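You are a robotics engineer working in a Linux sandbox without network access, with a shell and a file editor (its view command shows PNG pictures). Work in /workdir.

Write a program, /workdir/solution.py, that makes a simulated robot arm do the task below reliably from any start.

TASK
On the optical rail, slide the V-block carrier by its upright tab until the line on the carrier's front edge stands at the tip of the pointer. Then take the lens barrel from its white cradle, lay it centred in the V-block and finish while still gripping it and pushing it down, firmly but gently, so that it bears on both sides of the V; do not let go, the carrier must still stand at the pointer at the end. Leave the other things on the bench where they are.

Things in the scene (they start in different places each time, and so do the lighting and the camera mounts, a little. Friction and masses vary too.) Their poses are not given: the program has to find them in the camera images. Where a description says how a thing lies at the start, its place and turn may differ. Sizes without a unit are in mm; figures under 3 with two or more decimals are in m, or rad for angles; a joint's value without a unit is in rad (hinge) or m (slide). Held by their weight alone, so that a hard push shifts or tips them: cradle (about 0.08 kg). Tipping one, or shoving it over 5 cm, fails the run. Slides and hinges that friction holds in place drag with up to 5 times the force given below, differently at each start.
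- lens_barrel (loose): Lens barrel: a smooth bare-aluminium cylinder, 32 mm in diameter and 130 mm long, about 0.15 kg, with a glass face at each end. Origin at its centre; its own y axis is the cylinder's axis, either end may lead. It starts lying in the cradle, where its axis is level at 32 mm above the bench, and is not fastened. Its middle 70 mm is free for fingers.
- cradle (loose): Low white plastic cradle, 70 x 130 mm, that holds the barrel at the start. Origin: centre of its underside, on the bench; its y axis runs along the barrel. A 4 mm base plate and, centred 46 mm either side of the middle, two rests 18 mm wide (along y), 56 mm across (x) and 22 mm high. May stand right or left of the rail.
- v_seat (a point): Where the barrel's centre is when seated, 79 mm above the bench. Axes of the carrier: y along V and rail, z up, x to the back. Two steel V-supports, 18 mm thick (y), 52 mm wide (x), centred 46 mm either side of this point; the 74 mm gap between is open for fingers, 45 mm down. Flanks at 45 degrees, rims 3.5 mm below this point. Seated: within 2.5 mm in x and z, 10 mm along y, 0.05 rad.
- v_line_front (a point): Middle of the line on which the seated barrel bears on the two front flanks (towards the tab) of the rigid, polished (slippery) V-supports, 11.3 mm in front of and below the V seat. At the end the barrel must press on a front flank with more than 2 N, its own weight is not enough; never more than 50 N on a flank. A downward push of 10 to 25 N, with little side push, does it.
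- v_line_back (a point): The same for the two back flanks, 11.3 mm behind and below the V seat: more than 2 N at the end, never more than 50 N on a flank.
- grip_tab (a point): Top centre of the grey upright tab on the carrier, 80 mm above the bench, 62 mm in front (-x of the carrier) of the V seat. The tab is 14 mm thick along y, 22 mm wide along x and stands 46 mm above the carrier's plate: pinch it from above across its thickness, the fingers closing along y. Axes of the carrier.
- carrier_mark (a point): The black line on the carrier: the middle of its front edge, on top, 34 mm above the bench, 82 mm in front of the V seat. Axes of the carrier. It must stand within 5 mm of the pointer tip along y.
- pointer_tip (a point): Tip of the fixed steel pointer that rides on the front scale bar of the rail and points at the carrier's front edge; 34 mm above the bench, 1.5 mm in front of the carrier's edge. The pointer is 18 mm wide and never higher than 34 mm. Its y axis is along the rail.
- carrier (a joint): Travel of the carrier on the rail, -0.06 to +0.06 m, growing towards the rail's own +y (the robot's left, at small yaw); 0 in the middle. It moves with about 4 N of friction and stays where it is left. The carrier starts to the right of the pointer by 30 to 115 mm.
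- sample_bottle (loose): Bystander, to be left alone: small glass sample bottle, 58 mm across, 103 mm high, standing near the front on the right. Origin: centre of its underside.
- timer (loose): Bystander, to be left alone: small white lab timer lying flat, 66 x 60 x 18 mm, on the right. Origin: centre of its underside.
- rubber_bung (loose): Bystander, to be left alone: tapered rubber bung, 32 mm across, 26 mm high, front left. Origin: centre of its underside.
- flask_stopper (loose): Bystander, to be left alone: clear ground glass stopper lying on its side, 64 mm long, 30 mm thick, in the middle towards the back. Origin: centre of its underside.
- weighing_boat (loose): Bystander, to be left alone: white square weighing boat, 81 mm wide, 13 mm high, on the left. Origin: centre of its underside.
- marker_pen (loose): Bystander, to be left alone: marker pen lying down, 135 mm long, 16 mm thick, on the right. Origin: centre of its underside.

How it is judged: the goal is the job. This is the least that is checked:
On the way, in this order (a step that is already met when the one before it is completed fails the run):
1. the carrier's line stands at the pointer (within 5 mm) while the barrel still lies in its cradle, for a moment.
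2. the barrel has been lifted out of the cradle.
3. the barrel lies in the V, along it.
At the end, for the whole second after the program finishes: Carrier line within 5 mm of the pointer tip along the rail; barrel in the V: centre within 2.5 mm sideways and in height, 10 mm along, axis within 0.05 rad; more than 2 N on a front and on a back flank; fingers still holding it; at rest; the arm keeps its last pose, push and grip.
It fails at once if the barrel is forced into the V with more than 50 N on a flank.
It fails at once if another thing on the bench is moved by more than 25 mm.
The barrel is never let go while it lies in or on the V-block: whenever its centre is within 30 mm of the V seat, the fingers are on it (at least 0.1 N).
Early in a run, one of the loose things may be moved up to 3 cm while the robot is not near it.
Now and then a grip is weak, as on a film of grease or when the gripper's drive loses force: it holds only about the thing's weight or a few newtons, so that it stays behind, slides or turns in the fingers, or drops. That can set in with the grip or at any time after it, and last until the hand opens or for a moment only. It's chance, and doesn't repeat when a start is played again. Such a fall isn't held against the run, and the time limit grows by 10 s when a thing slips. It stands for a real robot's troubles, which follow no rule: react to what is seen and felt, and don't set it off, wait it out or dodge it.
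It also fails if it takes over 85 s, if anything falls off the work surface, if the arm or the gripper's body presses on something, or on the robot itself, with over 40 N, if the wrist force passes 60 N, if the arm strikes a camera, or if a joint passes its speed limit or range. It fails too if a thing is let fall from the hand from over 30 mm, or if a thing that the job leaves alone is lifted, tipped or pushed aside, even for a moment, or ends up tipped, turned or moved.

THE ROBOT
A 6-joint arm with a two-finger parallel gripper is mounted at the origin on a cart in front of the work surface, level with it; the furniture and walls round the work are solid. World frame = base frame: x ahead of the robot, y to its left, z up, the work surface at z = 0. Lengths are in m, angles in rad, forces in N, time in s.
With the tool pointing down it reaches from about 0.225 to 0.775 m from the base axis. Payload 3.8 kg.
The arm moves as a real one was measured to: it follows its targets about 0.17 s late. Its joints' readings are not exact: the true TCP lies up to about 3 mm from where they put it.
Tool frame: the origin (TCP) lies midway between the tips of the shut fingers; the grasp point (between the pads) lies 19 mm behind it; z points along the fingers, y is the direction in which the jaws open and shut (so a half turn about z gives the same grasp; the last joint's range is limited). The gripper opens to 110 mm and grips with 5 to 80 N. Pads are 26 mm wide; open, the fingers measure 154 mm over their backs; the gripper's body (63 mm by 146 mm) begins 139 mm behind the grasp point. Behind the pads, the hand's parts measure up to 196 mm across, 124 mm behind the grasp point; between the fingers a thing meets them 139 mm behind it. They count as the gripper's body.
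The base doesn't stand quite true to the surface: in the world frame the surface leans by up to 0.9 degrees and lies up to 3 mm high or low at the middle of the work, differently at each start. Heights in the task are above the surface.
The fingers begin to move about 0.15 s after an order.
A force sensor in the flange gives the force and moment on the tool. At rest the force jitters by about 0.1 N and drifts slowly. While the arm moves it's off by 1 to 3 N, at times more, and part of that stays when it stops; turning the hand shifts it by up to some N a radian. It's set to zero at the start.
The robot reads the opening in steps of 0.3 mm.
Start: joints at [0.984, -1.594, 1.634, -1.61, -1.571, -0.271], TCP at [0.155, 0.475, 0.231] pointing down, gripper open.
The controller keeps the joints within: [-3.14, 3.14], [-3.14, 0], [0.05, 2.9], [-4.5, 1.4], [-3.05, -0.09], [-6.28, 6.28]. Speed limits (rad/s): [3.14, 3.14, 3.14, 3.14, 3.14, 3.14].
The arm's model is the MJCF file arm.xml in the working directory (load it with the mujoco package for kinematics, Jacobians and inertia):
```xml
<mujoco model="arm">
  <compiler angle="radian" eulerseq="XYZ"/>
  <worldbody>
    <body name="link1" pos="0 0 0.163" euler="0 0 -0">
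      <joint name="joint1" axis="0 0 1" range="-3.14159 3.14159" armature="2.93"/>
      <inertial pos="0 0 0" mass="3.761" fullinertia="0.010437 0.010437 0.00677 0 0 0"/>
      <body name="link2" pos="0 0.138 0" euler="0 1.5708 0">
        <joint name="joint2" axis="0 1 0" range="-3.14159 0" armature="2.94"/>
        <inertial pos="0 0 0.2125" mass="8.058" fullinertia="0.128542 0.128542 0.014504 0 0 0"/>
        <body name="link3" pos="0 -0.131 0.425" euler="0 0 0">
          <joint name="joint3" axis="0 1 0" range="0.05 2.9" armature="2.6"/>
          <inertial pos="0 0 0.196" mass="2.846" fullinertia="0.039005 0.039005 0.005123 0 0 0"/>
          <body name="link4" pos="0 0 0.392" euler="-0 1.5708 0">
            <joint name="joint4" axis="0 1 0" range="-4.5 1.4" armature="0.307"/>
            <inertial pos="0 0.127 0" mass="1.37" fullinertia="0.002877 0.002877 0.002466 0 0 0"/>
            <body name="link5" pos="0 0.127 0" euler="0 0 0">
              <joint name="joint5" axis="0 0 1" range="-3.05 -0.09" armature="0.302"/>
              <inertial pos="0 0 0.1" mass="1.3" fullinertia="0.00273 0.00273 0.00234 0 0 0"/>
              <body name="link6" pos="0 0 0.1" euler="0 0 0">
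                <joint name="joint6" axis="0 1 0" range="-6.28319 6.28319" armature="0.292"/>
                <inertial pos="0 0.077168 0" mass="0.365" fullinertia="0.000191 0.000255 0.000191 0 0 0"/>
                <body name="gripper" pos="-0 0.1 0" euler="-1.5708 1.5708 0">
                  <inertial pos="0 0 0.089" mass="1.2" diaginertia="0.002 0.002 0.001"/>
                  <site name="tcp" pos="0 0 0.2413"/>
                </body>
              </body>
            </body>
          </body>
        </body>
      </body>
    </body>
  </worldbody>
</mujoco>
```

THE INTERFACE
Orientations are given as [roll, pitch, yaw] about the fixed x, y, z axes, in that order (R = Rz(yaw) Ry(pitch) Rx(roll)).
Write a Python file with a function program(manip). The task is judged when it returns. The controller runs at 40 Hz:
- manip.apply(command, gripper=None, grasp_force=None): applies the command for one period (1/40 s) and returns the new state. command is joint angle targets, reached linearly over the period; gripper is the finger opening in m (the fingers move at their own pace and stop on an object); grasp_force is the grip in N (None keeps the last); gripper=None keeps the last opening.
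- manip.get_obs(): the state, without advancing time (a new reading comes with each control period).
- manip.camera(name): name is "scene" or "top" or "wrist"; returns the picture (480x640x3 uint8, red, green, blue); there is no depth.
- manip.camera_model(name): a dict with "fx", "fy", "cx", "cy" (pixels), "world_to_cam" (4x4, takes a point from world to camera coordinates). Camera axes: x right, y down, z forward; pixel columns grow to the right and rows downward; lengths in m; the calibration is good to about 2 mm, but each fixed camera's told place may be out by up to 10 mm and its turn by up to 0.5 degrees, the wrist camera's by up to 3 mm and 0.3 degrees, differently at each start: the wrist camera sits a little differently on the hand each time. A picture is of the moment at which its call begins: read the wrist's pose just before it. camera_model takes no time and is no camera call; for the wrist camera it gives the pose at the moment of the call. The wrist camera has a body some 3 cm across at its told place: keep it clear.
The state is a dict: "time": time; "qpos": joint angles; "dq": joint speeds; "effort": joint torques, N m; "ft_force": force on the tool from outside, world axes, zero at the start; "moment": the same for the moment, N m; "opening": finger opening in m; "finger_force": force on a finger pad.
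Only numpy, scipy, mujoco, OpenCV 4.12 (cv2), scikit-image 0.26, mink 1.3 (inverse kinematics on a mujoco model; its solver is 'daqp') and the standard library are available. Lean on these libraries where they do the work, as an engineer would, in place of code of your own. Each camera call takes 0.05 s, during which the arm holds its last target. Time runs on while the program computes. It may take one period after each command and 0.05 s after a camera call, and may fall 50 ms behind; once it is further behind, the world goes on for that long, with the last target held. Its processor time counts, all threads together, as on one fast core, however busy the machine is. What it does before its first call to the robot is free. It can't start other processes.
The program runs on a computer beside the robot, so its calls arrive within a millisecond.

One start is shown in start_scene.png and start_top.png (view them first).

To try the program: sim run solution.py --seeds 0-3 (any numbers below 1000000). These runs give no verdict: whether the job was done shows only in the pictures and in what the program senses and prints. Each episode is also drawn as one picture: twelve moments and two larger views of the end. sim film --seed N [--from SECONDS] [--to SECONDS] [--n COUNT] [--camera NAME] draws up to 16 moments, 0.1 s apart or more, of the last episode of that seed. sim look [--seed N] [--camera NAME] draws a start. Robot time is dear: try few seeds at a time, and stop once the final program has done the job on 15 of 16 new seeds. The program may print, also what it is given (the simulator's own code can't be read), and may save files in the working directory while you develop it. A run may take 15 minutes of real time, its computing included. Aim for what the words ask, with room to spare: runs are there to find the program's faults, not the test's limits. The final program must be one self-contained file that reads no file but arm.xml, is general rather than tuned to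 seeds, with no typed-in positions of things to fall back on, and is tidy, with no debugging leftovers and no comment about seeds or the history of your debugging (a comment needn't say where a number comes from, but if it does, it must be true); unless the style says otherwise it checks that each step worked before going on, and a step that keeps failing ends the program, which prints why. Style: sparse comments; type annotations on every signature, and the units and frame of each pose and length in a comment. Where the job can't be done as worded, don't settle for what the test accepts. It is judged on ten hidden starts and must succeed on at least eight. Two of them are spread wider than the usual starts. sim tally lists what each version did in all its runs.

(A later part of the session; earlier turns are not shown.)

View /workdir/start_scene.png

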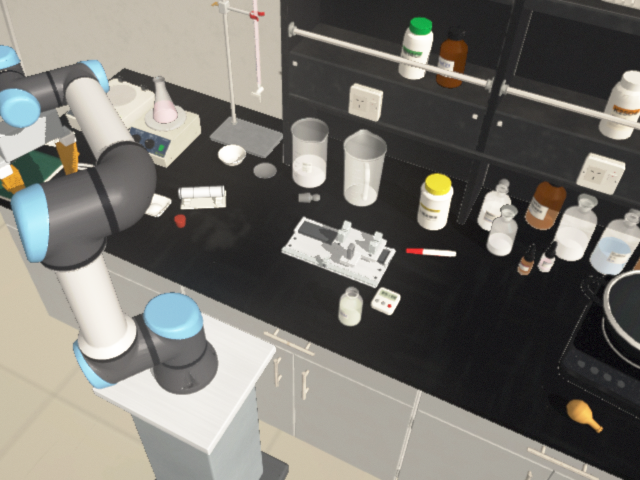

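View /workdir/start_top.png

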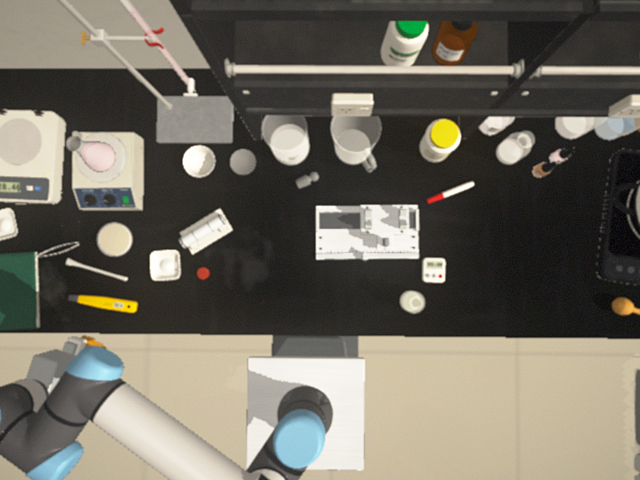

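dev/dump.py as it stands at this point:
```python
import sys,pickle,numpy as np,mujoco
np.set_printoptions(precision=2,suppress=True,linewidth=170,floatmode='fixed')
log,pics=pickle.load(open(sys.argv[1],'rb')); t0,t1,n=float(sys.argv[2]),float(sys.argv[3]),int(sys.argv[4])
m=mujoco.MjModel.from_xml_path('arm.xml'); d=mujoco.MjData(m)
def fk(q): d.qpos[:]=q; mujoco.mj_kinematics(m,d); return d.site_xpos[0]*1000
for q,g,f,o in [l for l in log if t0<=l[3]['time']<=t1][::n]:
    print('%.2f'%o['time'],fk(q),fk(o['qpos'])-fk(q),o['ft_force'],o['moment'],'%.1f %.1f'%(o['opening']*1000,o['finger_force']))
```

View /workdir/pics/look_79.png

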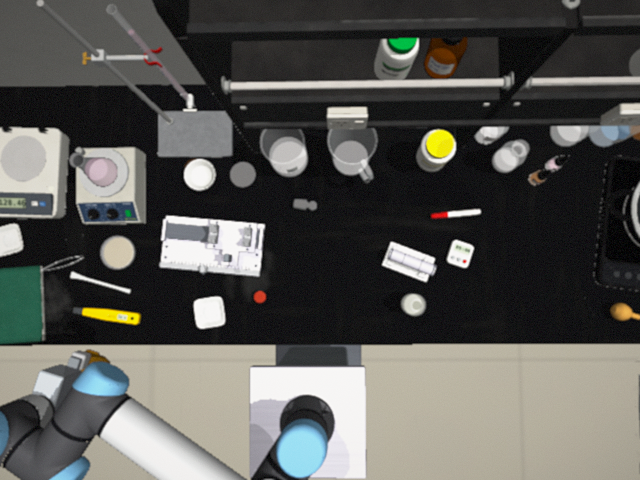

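```bash
cd /workdir; cat > dev/ta.py <<'E'

def _test(manip):
    arm=Arm(manip); r,c=find_rail_and_cradle(arm.look('top')); rail=set_carrier(arm,r)
    rest=at_height(c,0.032); b=locate_barrel(arm,rest,c[:2,3]); ih=grasp_barrel(arm,b,b[2,3]-0.032-(-0.016))
    g=frame([0.42,-0.05,b[2,3]-0.016],1.1)@np.linalg.inv(ih)
    carry(arm,g,gripping); arm.move(at_height(g,g[2,3]+0.01),0.1); arm.lower(at_height(g,g[2,3]-0.003),0.01); arm.fingers(NARROW); print('set down')
    load_barrel(arm,rail,c); print('done',arm.wrench())
E
cat > dev/tb.py <<'E'

def _test(manip):
    st={'s':0}; ap=manip.apply; p0=globals()['press']
    def pr(arm,push,*a):
        if push==PUSH and st['s']==0: st['s']=1; print('inject')
        return p0(arm,push,*a)
    globals()['press']=pr
    def apply(q,gripper=None,grasp_force=None):
        if st['s']==1 and gripper is not None and gripper>0.04: st['s']=2
        return ap(q,gripper=gripper,grasp_force=5.0 if st['s']==1 else grasp_force)
    manip.apply=apply; _program(manip)
E
cat solution.py dev/rec.py dev/ta.py > dev/run_bench.py; cat solution.py dev/rec.py dev/tb.py > dev/run_weak.py; sim run dev/run_bench.py --seeds 33; sim run dev/run_weak.py --seeds 32
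```

```text
seed 33: ran (55.85 s, 4.38 s of it while the program computed)
  peaks (forces smoothed over 0.04 s; joint_speed as a share of its limit): {'wrist_N': 30.98, 'joint_speed': 0.59}
  printed:
    [10.7] the line stands +0.7 mm from the pointer
    [26.2] set down
    [48.6] carrier shift 0.0020000000000000365
    [54.4] seat error [0.     0.     0.0006] [-0.0001  1.     -0.0015]
    [54.4] carrier shift 0.0020000000000000365
    [54.5] done [-1.1304 -3.1611 16.4968 -1.054   0.2268  0.2848]
    [54.5] dev/log_72069.pkl
seed 33 drawn, picture: /workdir/pics/film_19_33.png
1 run
seed 32: ran (80.73 s, 0.23 s of it while the program computed)
  peaks (forces smoothed over 0.04 s; joint_speed as a share of its limit): {'wrist_N': 15.05, 'joint_speed': 0.58}
  printed:
    [10.5] the line stands +0.5 mm from the pointer
    [23.5] carrier shift 0.0017500000000000362
    [25.4] inject
    [31.3] the barrel gives way in a grip of 60 N
    [33.1] the barrel gives way in a grip of 80 N
    [33.1] trying again: the grip is too weak for the push
    [53.0] carrier shift 0.0017500000000000362
    [53.2] trying again: the grip has lost force
    [73.2] carrier shift 0.0017500000000000362
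    [79.2] seat error [-0.0015 -0.0002  0.0005] [ 0.0002  1.     -0.0066]
    [79.2] carrier shift 0.0017500000000000362
    [79.4] done: pushing the barrel into the V with 16 N
    [79.4] dev/log_96866.pkl
seed 32 drawn, picture: /workdir/pics/film_20_32.png
1 run
```

```bash
cd /workdir; python3 dev/dump.py dev/log_72069.pkl 22 46 12;echo; python3 dev/dump.py dev/log_96866.pkl 33 66 16
```

View /workdir/pics/film_19_33.png

```text
22.00 [420.18 -50.09  84.06] [ 0.30 -0.14 21.46] [-0.02 -2.37  0.61] [-0.04  0.01  0.01] 28.7 60.0
22.30 [419.94 -49.97  39.71] [ 0.30 -0.15 22.10] [-0.53 -2.17 -1.54] [-0.04 -0.00  0.00] 28.7 60.0
22.60 [419.80 -49.90  14.89] [-0.02  0.01 10.29] [-0.60 -2.81 -1.11] [-0.04 -0.00  0.01] 28.7 60.0
22.90 [419.79 -49.89  13.77] [-0.14  0.06  0.39] [-0.16 -2.09 -0.98] [-0.04 -0.01  0.01] 28.7 60.0
23.20 [419.79 -49.89  13.67] [-0.10  0.04  0.03] [-0.59 -2.59 -1.16] [-0.04 -0.00  0.01] 28.7 60.0
23.50 [419.79 -49.89  11.37] [-0.08  0.04  1.34] [-0.36 -2.51 -1.30] [-0.03 -0.00  0.00] 28.7 60.0
23.80 [419.79 -49.89   7.08] [-0.09  0.04  2.22] [-0.37 -2.64 -0.84] [-0.03  0.00  0.01] 28.7 60.0
24.10 [419.79 -49.89   2.89] [-0.08  0.04  2.00] [-0.38 -2.71 -0.74] [-0.03 -0.00  0.00] 28.7 60.0
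24.40 [419.80 -49.91   5.55] [ 0.13 -0.04 -1.60] [-0.35 -2.13  0.27] [-0.04 -0.08 -0.01] 28.7 60.0
24.70 [419.80 -49.91   5.62] [-0.06  0.04 -0.15] [-1.14 -1.84 -1.00] [-0.04  0.00  0.00] 28.7 60.0
25.00 [419.80 -49.90   4.06] [-0.07  0.02  1.37] [-1.31 -1.89 -1.17] [-0.03  0.01  0.00] 28.7 60.0
25.30 [419.88 -49.95   4.42] [ 0.49 -0.16 -0.94] [-4.15 -0.00 14.15] [0.61 1.25 0.01] 28.7 60.0
25.60 [419.88 -49.95   5.42] [-0.07  0.03 -0.27] [-0.51 -2.01 -1.89] [-0.03 -0.00  0.00] 28.7 60.0
25.90 [419.88 -49.95   5.42] [-0.07  0.02 -0.06] [-0.18 -2.16 -0.58] [-0.03 -0.01  0.00] 37.4 0.0
26.20 [419.88 -49.95   5.71] [-0.00  0.01 -0.29] [-0.28 -2.39 -0.61] [-0.02 -0.01  0.01] 47.0 0.0
26.50 [420.10 -50.06  49.02] [ -0.31   0.12 -27.83] [-0.45 -1.32 -2.01] [-0.02 -0.00  0.00] 47.0 0.0
26.80 [420.43 -50.23 117.10] [  0.49  -0.23 -33.46] [ 0.09 -2.44  0.44] [-0.03 -0.02  0.00] 47.0 0.0
27.10 [420.65 -52.84 135.45] [ 0.30  2.30 -5.16] [-0.64 -1.25  0.12] [ 0.01 -0.00  0.01] 47.0 0.0
27.40 [ 423.49 -110.39  145.54] [-1.52 35.51 -6.32] [-1.14  0.00 -0.92] [0.18 0.00 0.01] 107.9 0.0
27.70 [ 428.73 -216.61  164.16] [-1.73 57.14 -9.77] [-2.32 -1.30  1.57] [0.05 0.00 0.01] 110.1 0.0
28.00 [ 433.73 -318.06  181.95] [-1.32 50.10 -8.38] [-1.26 -1.52 -0.93] [-0.12  0.00  0.00] 110.1 0.0
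28.30 [ 435.99 -363.71  189.95] [-0.55 17.75 -3.05] [-1.10 -2.16  1.85] [-0.23  0.01 -0.01] 110.1 0.0
28.60 [ 436.00 -364.00  190.00] [-0.04  0.59 -0.16] [-0.70 -0.49  0.16] [-0.04  0.01  0.00] 110.1 0.0
28.95 [ 436.00 -364.00  190.00] [-0.00  0.00  0.01] [-0.73 -0.24 -0.59] [-0.02  0.02  0.00] 110.1 0.0
29.25 [ 436.00 -364.00  190.00] [ 0.00  0.00 -0.00] [-0.64 -0.15 -0.44] [-0.01  0.01 -0.00] 110.1 0.0
30.27 [ 436.00 -332.51  190.00] [ -0.03 -22.10  -0.12] [-0.79 -2.10  0.08] [-0.20  0.02  0.00] 110.1 0.0
30.57 [ 436.00 -274.20  190.00] [  0.29 -27.86   0.12] [-0.40 -0.53 -0.05] [0.04 0.02 0.02] 110.1 0.0
30.88 [ 436.00 -264.00  190.00] [ 0.13 -2.60  0.19] [-0.33 -0.19 -1.08] [0.08 0.01 0.01] 110.1 0.0
31.92 [ 436.00 -268.89  190.00] [-0.02  4.68  0.00] [-0.64 -0.04 -0.27] [0.06 0.01 0.00] 110.1 0.0
32.22 [ 436.00 -333.10  190.00] [ 0.32 38.17  0.24] [-0.13  0.20 -0.98] [ 0.16 -0.00 -0.01] 110.1 0.0
32.52 [ 436.00 -422.78  190.00] [ 0.69 45.17  0.41] [-0.05 -0.69  0.09] [-0.05  0.01  0.00] 110.1 0.0
32.82 [ 436.00 -464.00  190.00] [ 0.18 15.00  0.03] [-0.48 -2.03  0.32] [-0.25  0.01  0.01] 110.1 0.0
33.12 [ 436.00 -464.00  190.00] [-0.02  0.45 -0.06] [-0.50 -0.28 -0.64] [-0.03  0.01  0.01] 110.1 0.0
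34.13 [ 415.28 -446.14  190.00] [ 15.39 -13.31  -0.13] [ 0.86 -1.57 -0.33] [-0.14 -0.14  0.01] 110.1 0.0
34.43 [ 358.16 -396.90  190.00] [ 29.97 -26.25   0.42] [-1.45 -1.30 -0.66] [-0.05 -0.02  0.01] 110.1 0.0
34.73 [ 320.88 -364.76  190.00] [ 15.17 -13.41   0.56] [-0.81  0.31  0.37] [0.10 0.15 0.01] 110.1 0.0
35.03 [ 320.00 -364.00  190.00] [ 0.64 -0.59  0.15] [-0.80 -1.02  0.26] [0.00 0.04 0.01] 110.1 0.0
36.08 [ 339.12 -364.00  190.00] [-15.71  -0.02  -0.01] [-1.70 -0.60  0.59] [-0.01  0.21  0.01] 110.1 0.0
36.38 [ 420.98 -364.00  190.00] [-45.71  -0.63   0.41] [-1.43  0.77 -0.58] [-0.02  0.14 -0.00] 110.1 0.0
36.67 [ 506.01 -364.00  190.00] [-41.21  -0.92   0.58] [-1.35 -1.24  1.13] [-0.03 -0.08  0.00] 110.1 0.0
36.98 [ 530.00 -364.00  190.00] [-6.99 -0.14 -0.05] [ 0.48 -1.46  0.80] [-0.02 -0.20  0.00] 110.1 0.0
38.03 [ 529.88 -363.72  190.00] [ 0.11 -0.29  0.01] [-0.53 -0.74  0.13] [-0.02  0.01  0.01] 110.1 0.0
38.33 [ 511.17 -319.92  190.00] [ 12.11 -28.47  -0.13] [-1.07 -2.83  0.53] [-0.22 -0.08  0.01] 110.1 0.0
38.63 [ 473.01 -230.62  190.00] [ 20.68 -47.19   0.49] [-0.46 -2.64  1.20] [-0.07 -0.01  0.01] 110.1 0.0
38.93 [ 441.75 -157.46  190.00] [ 15.03 -33.56   0.63] [-1.20 -0.29 -0.26] [0.12 0.07 0.01] 110.1 0.0
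39.23 [ 436.00 -144.00  190.00] [ 1.68 -3.50  0.24] [-0.92  0.07 -0.50] [0.11 0.06 0.01] 110.1 0.0
40.25 [ 436.00 -144.00  190.00] [ 0.00  0.00 -0.00] [ 0.04 -0.69 -0.28] [-0.02  0.01  0.00] 110.1 0.0
40.55 [ 436.00 -144.00  190.00] [-0.00  0.00  0.00] [ 0.16 -0.59  0.07] [-0.01  0.01  0.01] 50.6 0.0
40.85 [ 435.77 -142.47  189.10] [ 0.23 -1.48  0.88] [ 0.17 -0.92 -0.16] [-0.04  0.00  0.00] 47.0 0.0
41.15 [ 432.55 -121.51  176.76] [  2.00 -12.62   7.41] [-0.15 -1.72  1.09] [-0.09  0.00  0.00] 47.0 0.0
41.45 [427.23 -86.91 156.38] [  2.96 -18.20  10.73] [-1.13 -0.35 -1.17] [-0.03  0.01  0.01] 47.0 0.0
41.75 [422.82 -58.16 139.45] [  2.22 -13.58   8.02] [-0.71 -2.53 -0.43] [0.02 0.01 0.01] 47.0 0.0
42.05 [421.65 -50.60 132.40] [ 0.36 -2.18  3.90] [-0.59 -1.45  0.24] [0.05 0.03 0.02] 47.0 0.0
42.35 [421.65 -50.60  85.41] [ 0.41 -0.24 27.04] [-0.71 -3.49  0.68] [-0.02  0.01  0.00] 47.0 0.0
42.65 [421.65 -50.60  54.98] [-0.00 -0.01 10.04] [ 0.39 -1.70 -0.03] [-0.02  0.01  0.00] 47.0 0.0
42.95 [421.65 -50.60  54.98] [-0.03  0.01  0.30] [-0.40 -2.60  0.16] [-0.03  0.01  0.01] 47.0 0.0
43.30 [421.63 -50.59  53.88] [ 0.03 -0.02  1.04] [-0.05 -2.64 -0.15] [-0.02  0.01  0.00] 47.0 0.0
43.60 [421.40 -50.50  43.19] [ 0.20 -0.09  6.36] [-0.43 -2.57  0.37] [-0.03  0.01  0.00] 47.0 0.0
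43.90 [421.01 -50.34  25.59] [ 0.28 -0.11  9.36] [-0.62 -3.34  0.40] [-0.02  0.02  0.00] 47.0 0.0
44.20 [420.65 -50.19   9.04] [ 0.21 -0.09  8.13] [-0.30 -2.34  0.25] [-0.03 -0.00  0.01] 47.0 0.0
44.50 [420.47 -50.12   1.02] [ 0.06 -0.03  3.30] [-0.70 -3.01 -0.12] [-0.02  0.01 -0.00] 47.0 0.0
44.80 [420.47 -50.12   0.84] [-0.02  0.01  0.12] [-0.44 -1.92  0.19] [-0.02  0.01  0.00] 47.0 0.0
45.10 [420.47 -50.12   0.84] [-0.01 -0.02  0.00] [-0.54 -2.55 -0.10] [-0.07 -0.01  0.00] 28.7 59.9
45.45 [420.47 -50.12   1.00] [-0.01 -0.01 -0.16] [-0.41 -2.42  0.11] [-0.06  0.01 -0.00] 28.7 59.9
45.75 [420.47 -50.12  26.62] [ -0.25   0.10 -16.82] [-0.06 -2.97 -3.57] [-0.02  0.00 -0.00] 28.7 59.9

33.00 [521.30 302.18  56.75] [0.34 0.12 0.75] [-0.38 -0.28  5.42] [0.00 0.12 0.01] 30.6 5.0
33.40 [521.29 302.18  61.07] [-0.04 -0.04 -2.96] [ 0.11 -0.26 -1.75] [-0.02  0.03  0.02] 30.6 5.0
33.80 [521.29 302.18  65.57] [-0.10 -0.02 -0.73] [ 0.46 -0.29 -1.86] [ 0.01 -0.01  0.02] 30.6 5.0
34.25 [521.29 302.25  82.93] [ -0.34  -0.17 -14.52] [ 0.34 -0.10 -3.43] [ 0.01 -0.01  0.01] 30.6 5.0
34.65 [521.31 302.46 135.00] [  0.24   0.04 -12.91] [ 0.37 -0.65 -0.95] [ 0.00 -0.01  0.00] 30.6 5.0
35.05 [525.18 274.90 135.00] [-2.29 15.84 -0.32] [ 0.97  1.07 -1.89] [ 0.10  0.03 -0.01] 30.6 5.0
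35.45 [535.99 197.80 135.00] [-4.58 34.05 -0.13] [ 0.45  1.42 -0.35] [0.04 0.16 0.01] 30.6 5.0
35.85 [551.57  86.70 135.00] [-5.89 45.52 -0.15] [ 1.23 -0.04 -1.82] [-0.07  0.38  0.02] 30.6 5.0
36.25 [568.78 -36.02 135.00] [-6.12 48.01 -0.27] [ 0.61 -1.09 -3.97] [-0.26  0.64  0.00] 30.6 5.0
36.65 [ 584.15 -145.61  135.00] [-5.21 40.75 -0.27] [ 0.52 -0.34 -0.71] [-0.46  0.86  0.01] 30.6 5.0
37.05 [ 594.58 -219.98  135.00] [-3.36 25.05 -0.25] [ 0.42 -1.93 -2.19] [-0.62  1.01 -0.01] 30.6 5.0
37.45 [ 597.99 -244.24  135.00] [-0.77  4.44 -0.25] [ 0.75 -0.05 -2.03] [-0.71  1.08 -0.02] 30.6 5.0
37.90 [ 598.41 -244.02  133.87] [-0.54 -0.15  0.89] [ 1.42  0.15 -1.79] [-0.63  1.10  0.04] 30.6 5.0
38.30 [ 612.53 -236.42   95.94] [-6.95 -3.88 18.59] [ 0.71  0.12 -0.43] [-0.63  1.10  0.01] 30.6 5.0
38.70 [ 631.24 -226.36   45.70] [-6.51 -3.51 17.00] [ 0.85  0.10 -0.92] [-0.60  1.11  0.01] 30.6 5.0
39.10 [ 634.93 -224.38   35.80] [-0.57 -0.02  0.54] [ 0.46 -0.80 -1.71] [-0.59  1.12  0.01] 30.6 5.0
39.50 [ 637.57 -223.05   29.87] [-1.80 -0.83  3.59] [ 0.61  0.07 -0.92] [-0.59  1.11  0.02] 30.6 5.0
39.90 [ 643.01 -220.30   17.64] [-1.98 -0.86  3.87] [ 0.89 -0.25 -0.90] [-0.59  1.11  0.02] 30.6 5.0
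40.30 [ 643.62 -219.99   16.26] [-0.22  0.05 -0.14] [ 1.19 -0.13 -1.85] [-0.59  1.13  0.02] 30.6 5.0
40.70 [ 643.62 -219.99   16.26] [0.04 0.01 0.04] [1.42 0.02 1.06] [-0.40  0.80  0.03] 46.7 0.3
41.10 [ 632.41 -225.65   45.94] [  7.70   4.16 -21.20] [ 1.72  0.26 -2.56] [-0.44  0.93  0.03] 47.0 0.0
41.50 [ 602.34 -240.85  125.58] [ 10.70   4.81 -27.29] [ 0.62  0.14 -0.08] [-0.47  0.92  0.03] 47.0 0.0
41.90 [ 584.61 -255.24  146.34] [11.17  9.87 -9.82] [ 1.24  0.06 -0.67] [-0.41  0.91  0.05] 72.8 0.0
42.30 [ 534.61 -299.66  186.32] [ 17.55  15.06 -14.42] [-0.29 -0.48  0.37] [-0.13  0.34  0.02] 110.1 0.0
42.70 [ 530.00 -303.75  190.00] [ 0.51  0.33 -0.36] [ 0.67 -0.33  0.08] [-0.03  0.03  0.02] 110.1 0.0
43.15 [ 530.00 -303.75  190.00] [ 0.00  0.01 -0.02] [ 0.63 -0.51 -0.28] [-0.02  0.01  0.02] 57.3 0.0
43.55 [ 537.05 -298.05  184.39] [-6.23 -5.15  5.02] [ 0.44 -0.25  0.41] [-0.06  0.05  0.01] 47.0 0.0
43.95 [ 589.67 -255.47  142.54] [-19.86 -16.44  15.31] [ 0.25 -0.04 -0.33] [-0.24  0.56  0.03] 47.0 0.0
44.35 [ 606.40 -243.83  115.44] [-6.32 -3.89 15.70] [ 0.61 -0.53  1.70] [-0.50  0.89  0.01] 47.0 0.0
44.75 [ 622.64 -234.92   71.62] [-3.49 -1.88  9.07] [ 0.58 -1.07 -0.81] [-0.52  0.91  0.01] 47.0 0.0
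45.20 [ 622.64 -234.92   71.62] [-0.02 -0.01  0.05] [ 1.10 -0.25  0.19] [-0.51  0.91  0.03] 47.0 0.0
45.60 [ 624.92 -233.21   64.99] [-1.44 -1.15  4.34] [ 0.98 -0.64  0.56] [-0.51  0.91  0.02] 47.0 0.0
46.00 [ 632.04 -227.86   44.28] [-2.95 -2.30  8.73] [ 0.54 -0.64 -0.15] [-0.50  0.91  0.03] 47.0 0.0
46.40 [ 638.58 -222.94   25.24] [-2.20 -1.65  6.35] [ 1.13 -0.25  0.31] [-0.51  0.90  0.02] 47.0 0.0
46.80 [ 639.95 -221.90   21.24] [-0.17 -0.07  0.35] [ 0.85 -0.82  0.06] [-0.50  0.91  0.03] 47.0 0.0
47.20 [ 639.95 -221.90   21.24] [0.07 0.01 0.08] [ 1.36 -0.59  0.40] [-0.47  0.80  0.03] 28.7 60.0
47.65 [ 639.96 -221.90   20.99] [0.07 0.01 0.31] [ 0.75 -0.71  1.63] [-0.36  0.85  0.08] 28.7 60.0
48.05 [ 639.85 -221.96   20.40] [ 0.38 -0.05  0.76] [-1.24  0.33  6.55] [0.16 0.82 0.24] 28.7 60.0
48.45 [ 639.61 -222.09   20.08] [ 0.62 -0.00  1.01] [-1.46  1.13  9.39] [0.58 0.62 0.33] 28.7 60.0
48.85 [ 639.41 -222.20   20.07] [0.79 0.07 0.97] [-1.27  1.61 10.47] [0.87 0.36 0.38] 28.7 60.0
49.25 [ 624.39 -230.37   60.49] [  7.69   4.44 -21.78] [ 0.27 -0.68 -2.22] [-0.59  1.11  0.03] 28.7 60.0
49.65 [ 601.39 -242.89  122.45] [  8.11   4.16 -21.77] [ 1.74 -0.39 -1.63] [-0.60  1.11  0.03] 28.7 60.0
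50.05 [ 596.00 -240.07  135.00] [ 1.02 -4.43 -1.25] [ 1.48 -0.27 -2.75] [-0.65  1.09  0.01] 28.7 60.0
50.45 [ 589.19 -189.42  135.00] [  3.23 -24.42  -0.28] [ 0.96 -1.19 -2.16] [-0.67  1.05 -0.02] 28.7 60.0
50.85 [576.46 -94.85 135.00] [  5.64 -39.90  -0.25] [ 1.97 -0.98 -3.38] [-0.50  0.92  0.00] 28.7 60.0
51.25 [560.38  24.57 135.00] [  6.93 -47.41  -0.29] [ 0.75 -0.49 -2.93] [-0.29  0.71  0.02] 28.7 60.0
51.65 [544.20 144.77 135.00] [  6.73 -45.61  -0.23] [ 1.21 -0.43 -2.40] [-0.11  0.46  0.02] 28.7 60.0
52.05 [531.18 241.52 135.00] [  5.06 -34.52  -0.11] [-0.03  0.92 -0.98] [0.03 0.23 0.02] 28.7 60.0
52.45 [523.94 295.32 135.00] [  2.28 -16.31  -0.15] [ 1.02 -0.95 -2.07] [0.12 0.05 0.01] 28.7 60.0
52.85 [523.00 302.31 135.00] [-0.03 -0.62 -0.22] [ 0.94 -0.54 -2.20] [ 0.06 -0.01  0.03] 28.7 60.0
53.30 [522.99 302.30 128.29] [-0.04 -0.02  2.34] [ 0.40 -0.34 -1.90] [ 0.03 -0.02  0.01] 29.3 15.2
53.70 [524.49 291.61 135.00] [-1.20  8.09 -0.50] [ 0.79  0.71 -2.53] [ 0.12 -0.00  0.01] 26.4 60.0
54.10 [532.68 232.39 135.00] [-3.75 27.54 -0.18] [ 0.47  1.43 -1.56] [0.11 0.10 0.02] 26.4 60.0
54.50 [546.50 132.55 135.00] [-5.40 41.85 -0.13] [ 1.56 -1.35 -0.15] [-0.01  0.29  0.02] 26.4 60.0
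54.90 [563.21  11.86 135.00] [-6.07 48.05 -0.23] [ 0.61 -1.34 -2.08] [-0.17  0.54  0.01] 26.4 60.0
55.30 [ 579.49 -105.78  135.00] [-5.63 44.80 -0.32] [ 0.31 -1.78 -1.25] [-0.36  0.78  0.00] 26.4 60.0
55.70 [ 592.12 -197.07  135.00] [-4.18 32.43 -0.24] [ 0.53  0.04 -3.15] [-0.55  0.96  0.01] 26.4 60.0
56.10 [ 598.61 -243.92  135.00] [-1.92 13.58 -0.27] [ 1.16 -0.53 -1.00] [-0.70  1.07 -0.03] 26.4 60.0
56.50 [ 599.14 -247.80  135.00] [-0.18  0.34 -0.25] [ 1.36 -0.35 -2.41] [-0.62  1.11  0.02] 26.4 60.0
56.95 [ 606.24 -244.00  115.96] [-4.80 -2.65 12.75] [ 0.86  0.12 -0.79] [-0.63  1.10  0.02] 26.4 60.0
57.35 [ 625.97 -233.45   63.04] [-7.47 -4.10 19.78] [ 1.06 -0.10 -1.37] [-0.63  1.10  0.01] 26.4 60.0
57.75 [ 632.01 -230.22   46.84] [-0.93 -0.20  1.42] [ 0.54 -0.36 -1.62] [-0.62  1.10  0.01] 26.4 60.0
58.15 [ 633.38 -229.48   43.00] [-1.10 -0.50  2.56] [ 1.01 -0.33 -1.39] [-0.61  1.10  0.02] 26.4 60.0
58.55 [ 638.16 -226.91   29.62] [-2.06 -1.00  5.15] [ 1.81 -0.32 -1.69] [-0.63  1.11  0.03] 26.4 60.0
58.95 [ 640.58 -225.61   22.82] [-0.60 -0.14  1.06] [-1.38  0.06  3.77] [-0.13  0.98  0.15] 26.4 60.0
59.35 [ 639.98 -225.75   25.88] [-0.13  0.06 -0.46] [ 0.93 -0.65 -1.83] [-0.61  1.11  0.01] 26.4 60.0
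59.75 [ 640.33 -225.67   24.08] [-0.45 -0.01  1.44] [ 0.72 -0.54 -1.90] [-0.60  1.10  0.02] 26.4 60.0
60.15 [ 640.41 -225.63   25.82] [-0.09  0.01 -1.61] [ 0.83 -0.76 -2.54] [-0.60  1.13  0.02] 26.4 60.0
60.55 [ 640.41 -225.63   25.82] [-0.15  0.06 -0.24] [ 0.92 -0.28 -2.40] [-0.59  1.12  0.02] 26.4 60.0
60.95 [ 640.30 -225.69   26.10] [ 0.11  0.06 -0.28] [ 1.14 -0.37 -0.45] [-0.48  0.92  0.02] 47.0 0.0
61.35 [ 617.00 -238.22   88.67] [ 11.69   6.28 -31.65] [ 0.47 -0.18 -0.88] [-0.48  0.91  0.03] 47.0 0.0
61.75 [ 599.56 -247.67  135.15] [ 3.48  1.36 -7.76] [ 1.49 -0.67  0.63] [-0.49  0.91  0.03] 47.0 0.0
62.15 [ 557.63 -283.70  168.22] [ 20.88  17.87 -17.30] [ 2.29  0.01 -0.13] [-0.27  0.67  0.05] 109.2 0.0
62.55 [ 530.00 -307.44  190.00] [ 4.58  3.44 -3.33] [ 0.15 -1.01  0.39] [-0.10  0.09  0.01] 110.1 0.0
63.00 [ 530.00 -307.44  190.00] [ 0.03  0.02 -0.02] [ 0.88 -0.09 -0.32] [-0.01  0.02  0.03] 110.1 0.0
63.40 [ 530.00 -307.44  190.00] [ 0.00 -0.01  0.01] [ 1.00 -0.01 -0.11] [-0.02  0.01  0.02] 47.0 0.0
63.80 [ 561.50 -282.05  165.37] [-18.22 -15.11  14.43] [ 0.11 -0.01  1.06] [-0.11  0.22  0.01] 47.0 0.0
64.20 [ 600.35 -250.74  135.00] [-8.95 -7.21  6.17] [1.15 0.50 0.68] [-0.40  0.80  0.02] 47.0 0.0
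64.60 [ 617.99 -241.17   87.53] [-8.59 -5.10 23.64] [ 1.66 -0.64 -0.35] [-0.51  0.90  0.01] 47.0 0.0
65.00 [ 623.87 -237.98   71.71] [-0.56 -0.15  1.12] [ 1.15 -0.52  0.27] [-0.52  0.91  0.03] 47.0 0.0
65.45 [ 624.09 -237.82   71.08] [-0.21 -0.17  0.62] [ 1.07 -0.79  0.68] [-0.52  0.91  0.02] 47.0 0.0
65.85 [ 628.83 -234.30   57.39] [-2.30 -1.79  6.79] [ 1.25 -0.72  0.46] [-0.50  0.91  0.03] 47.0 0.0
```

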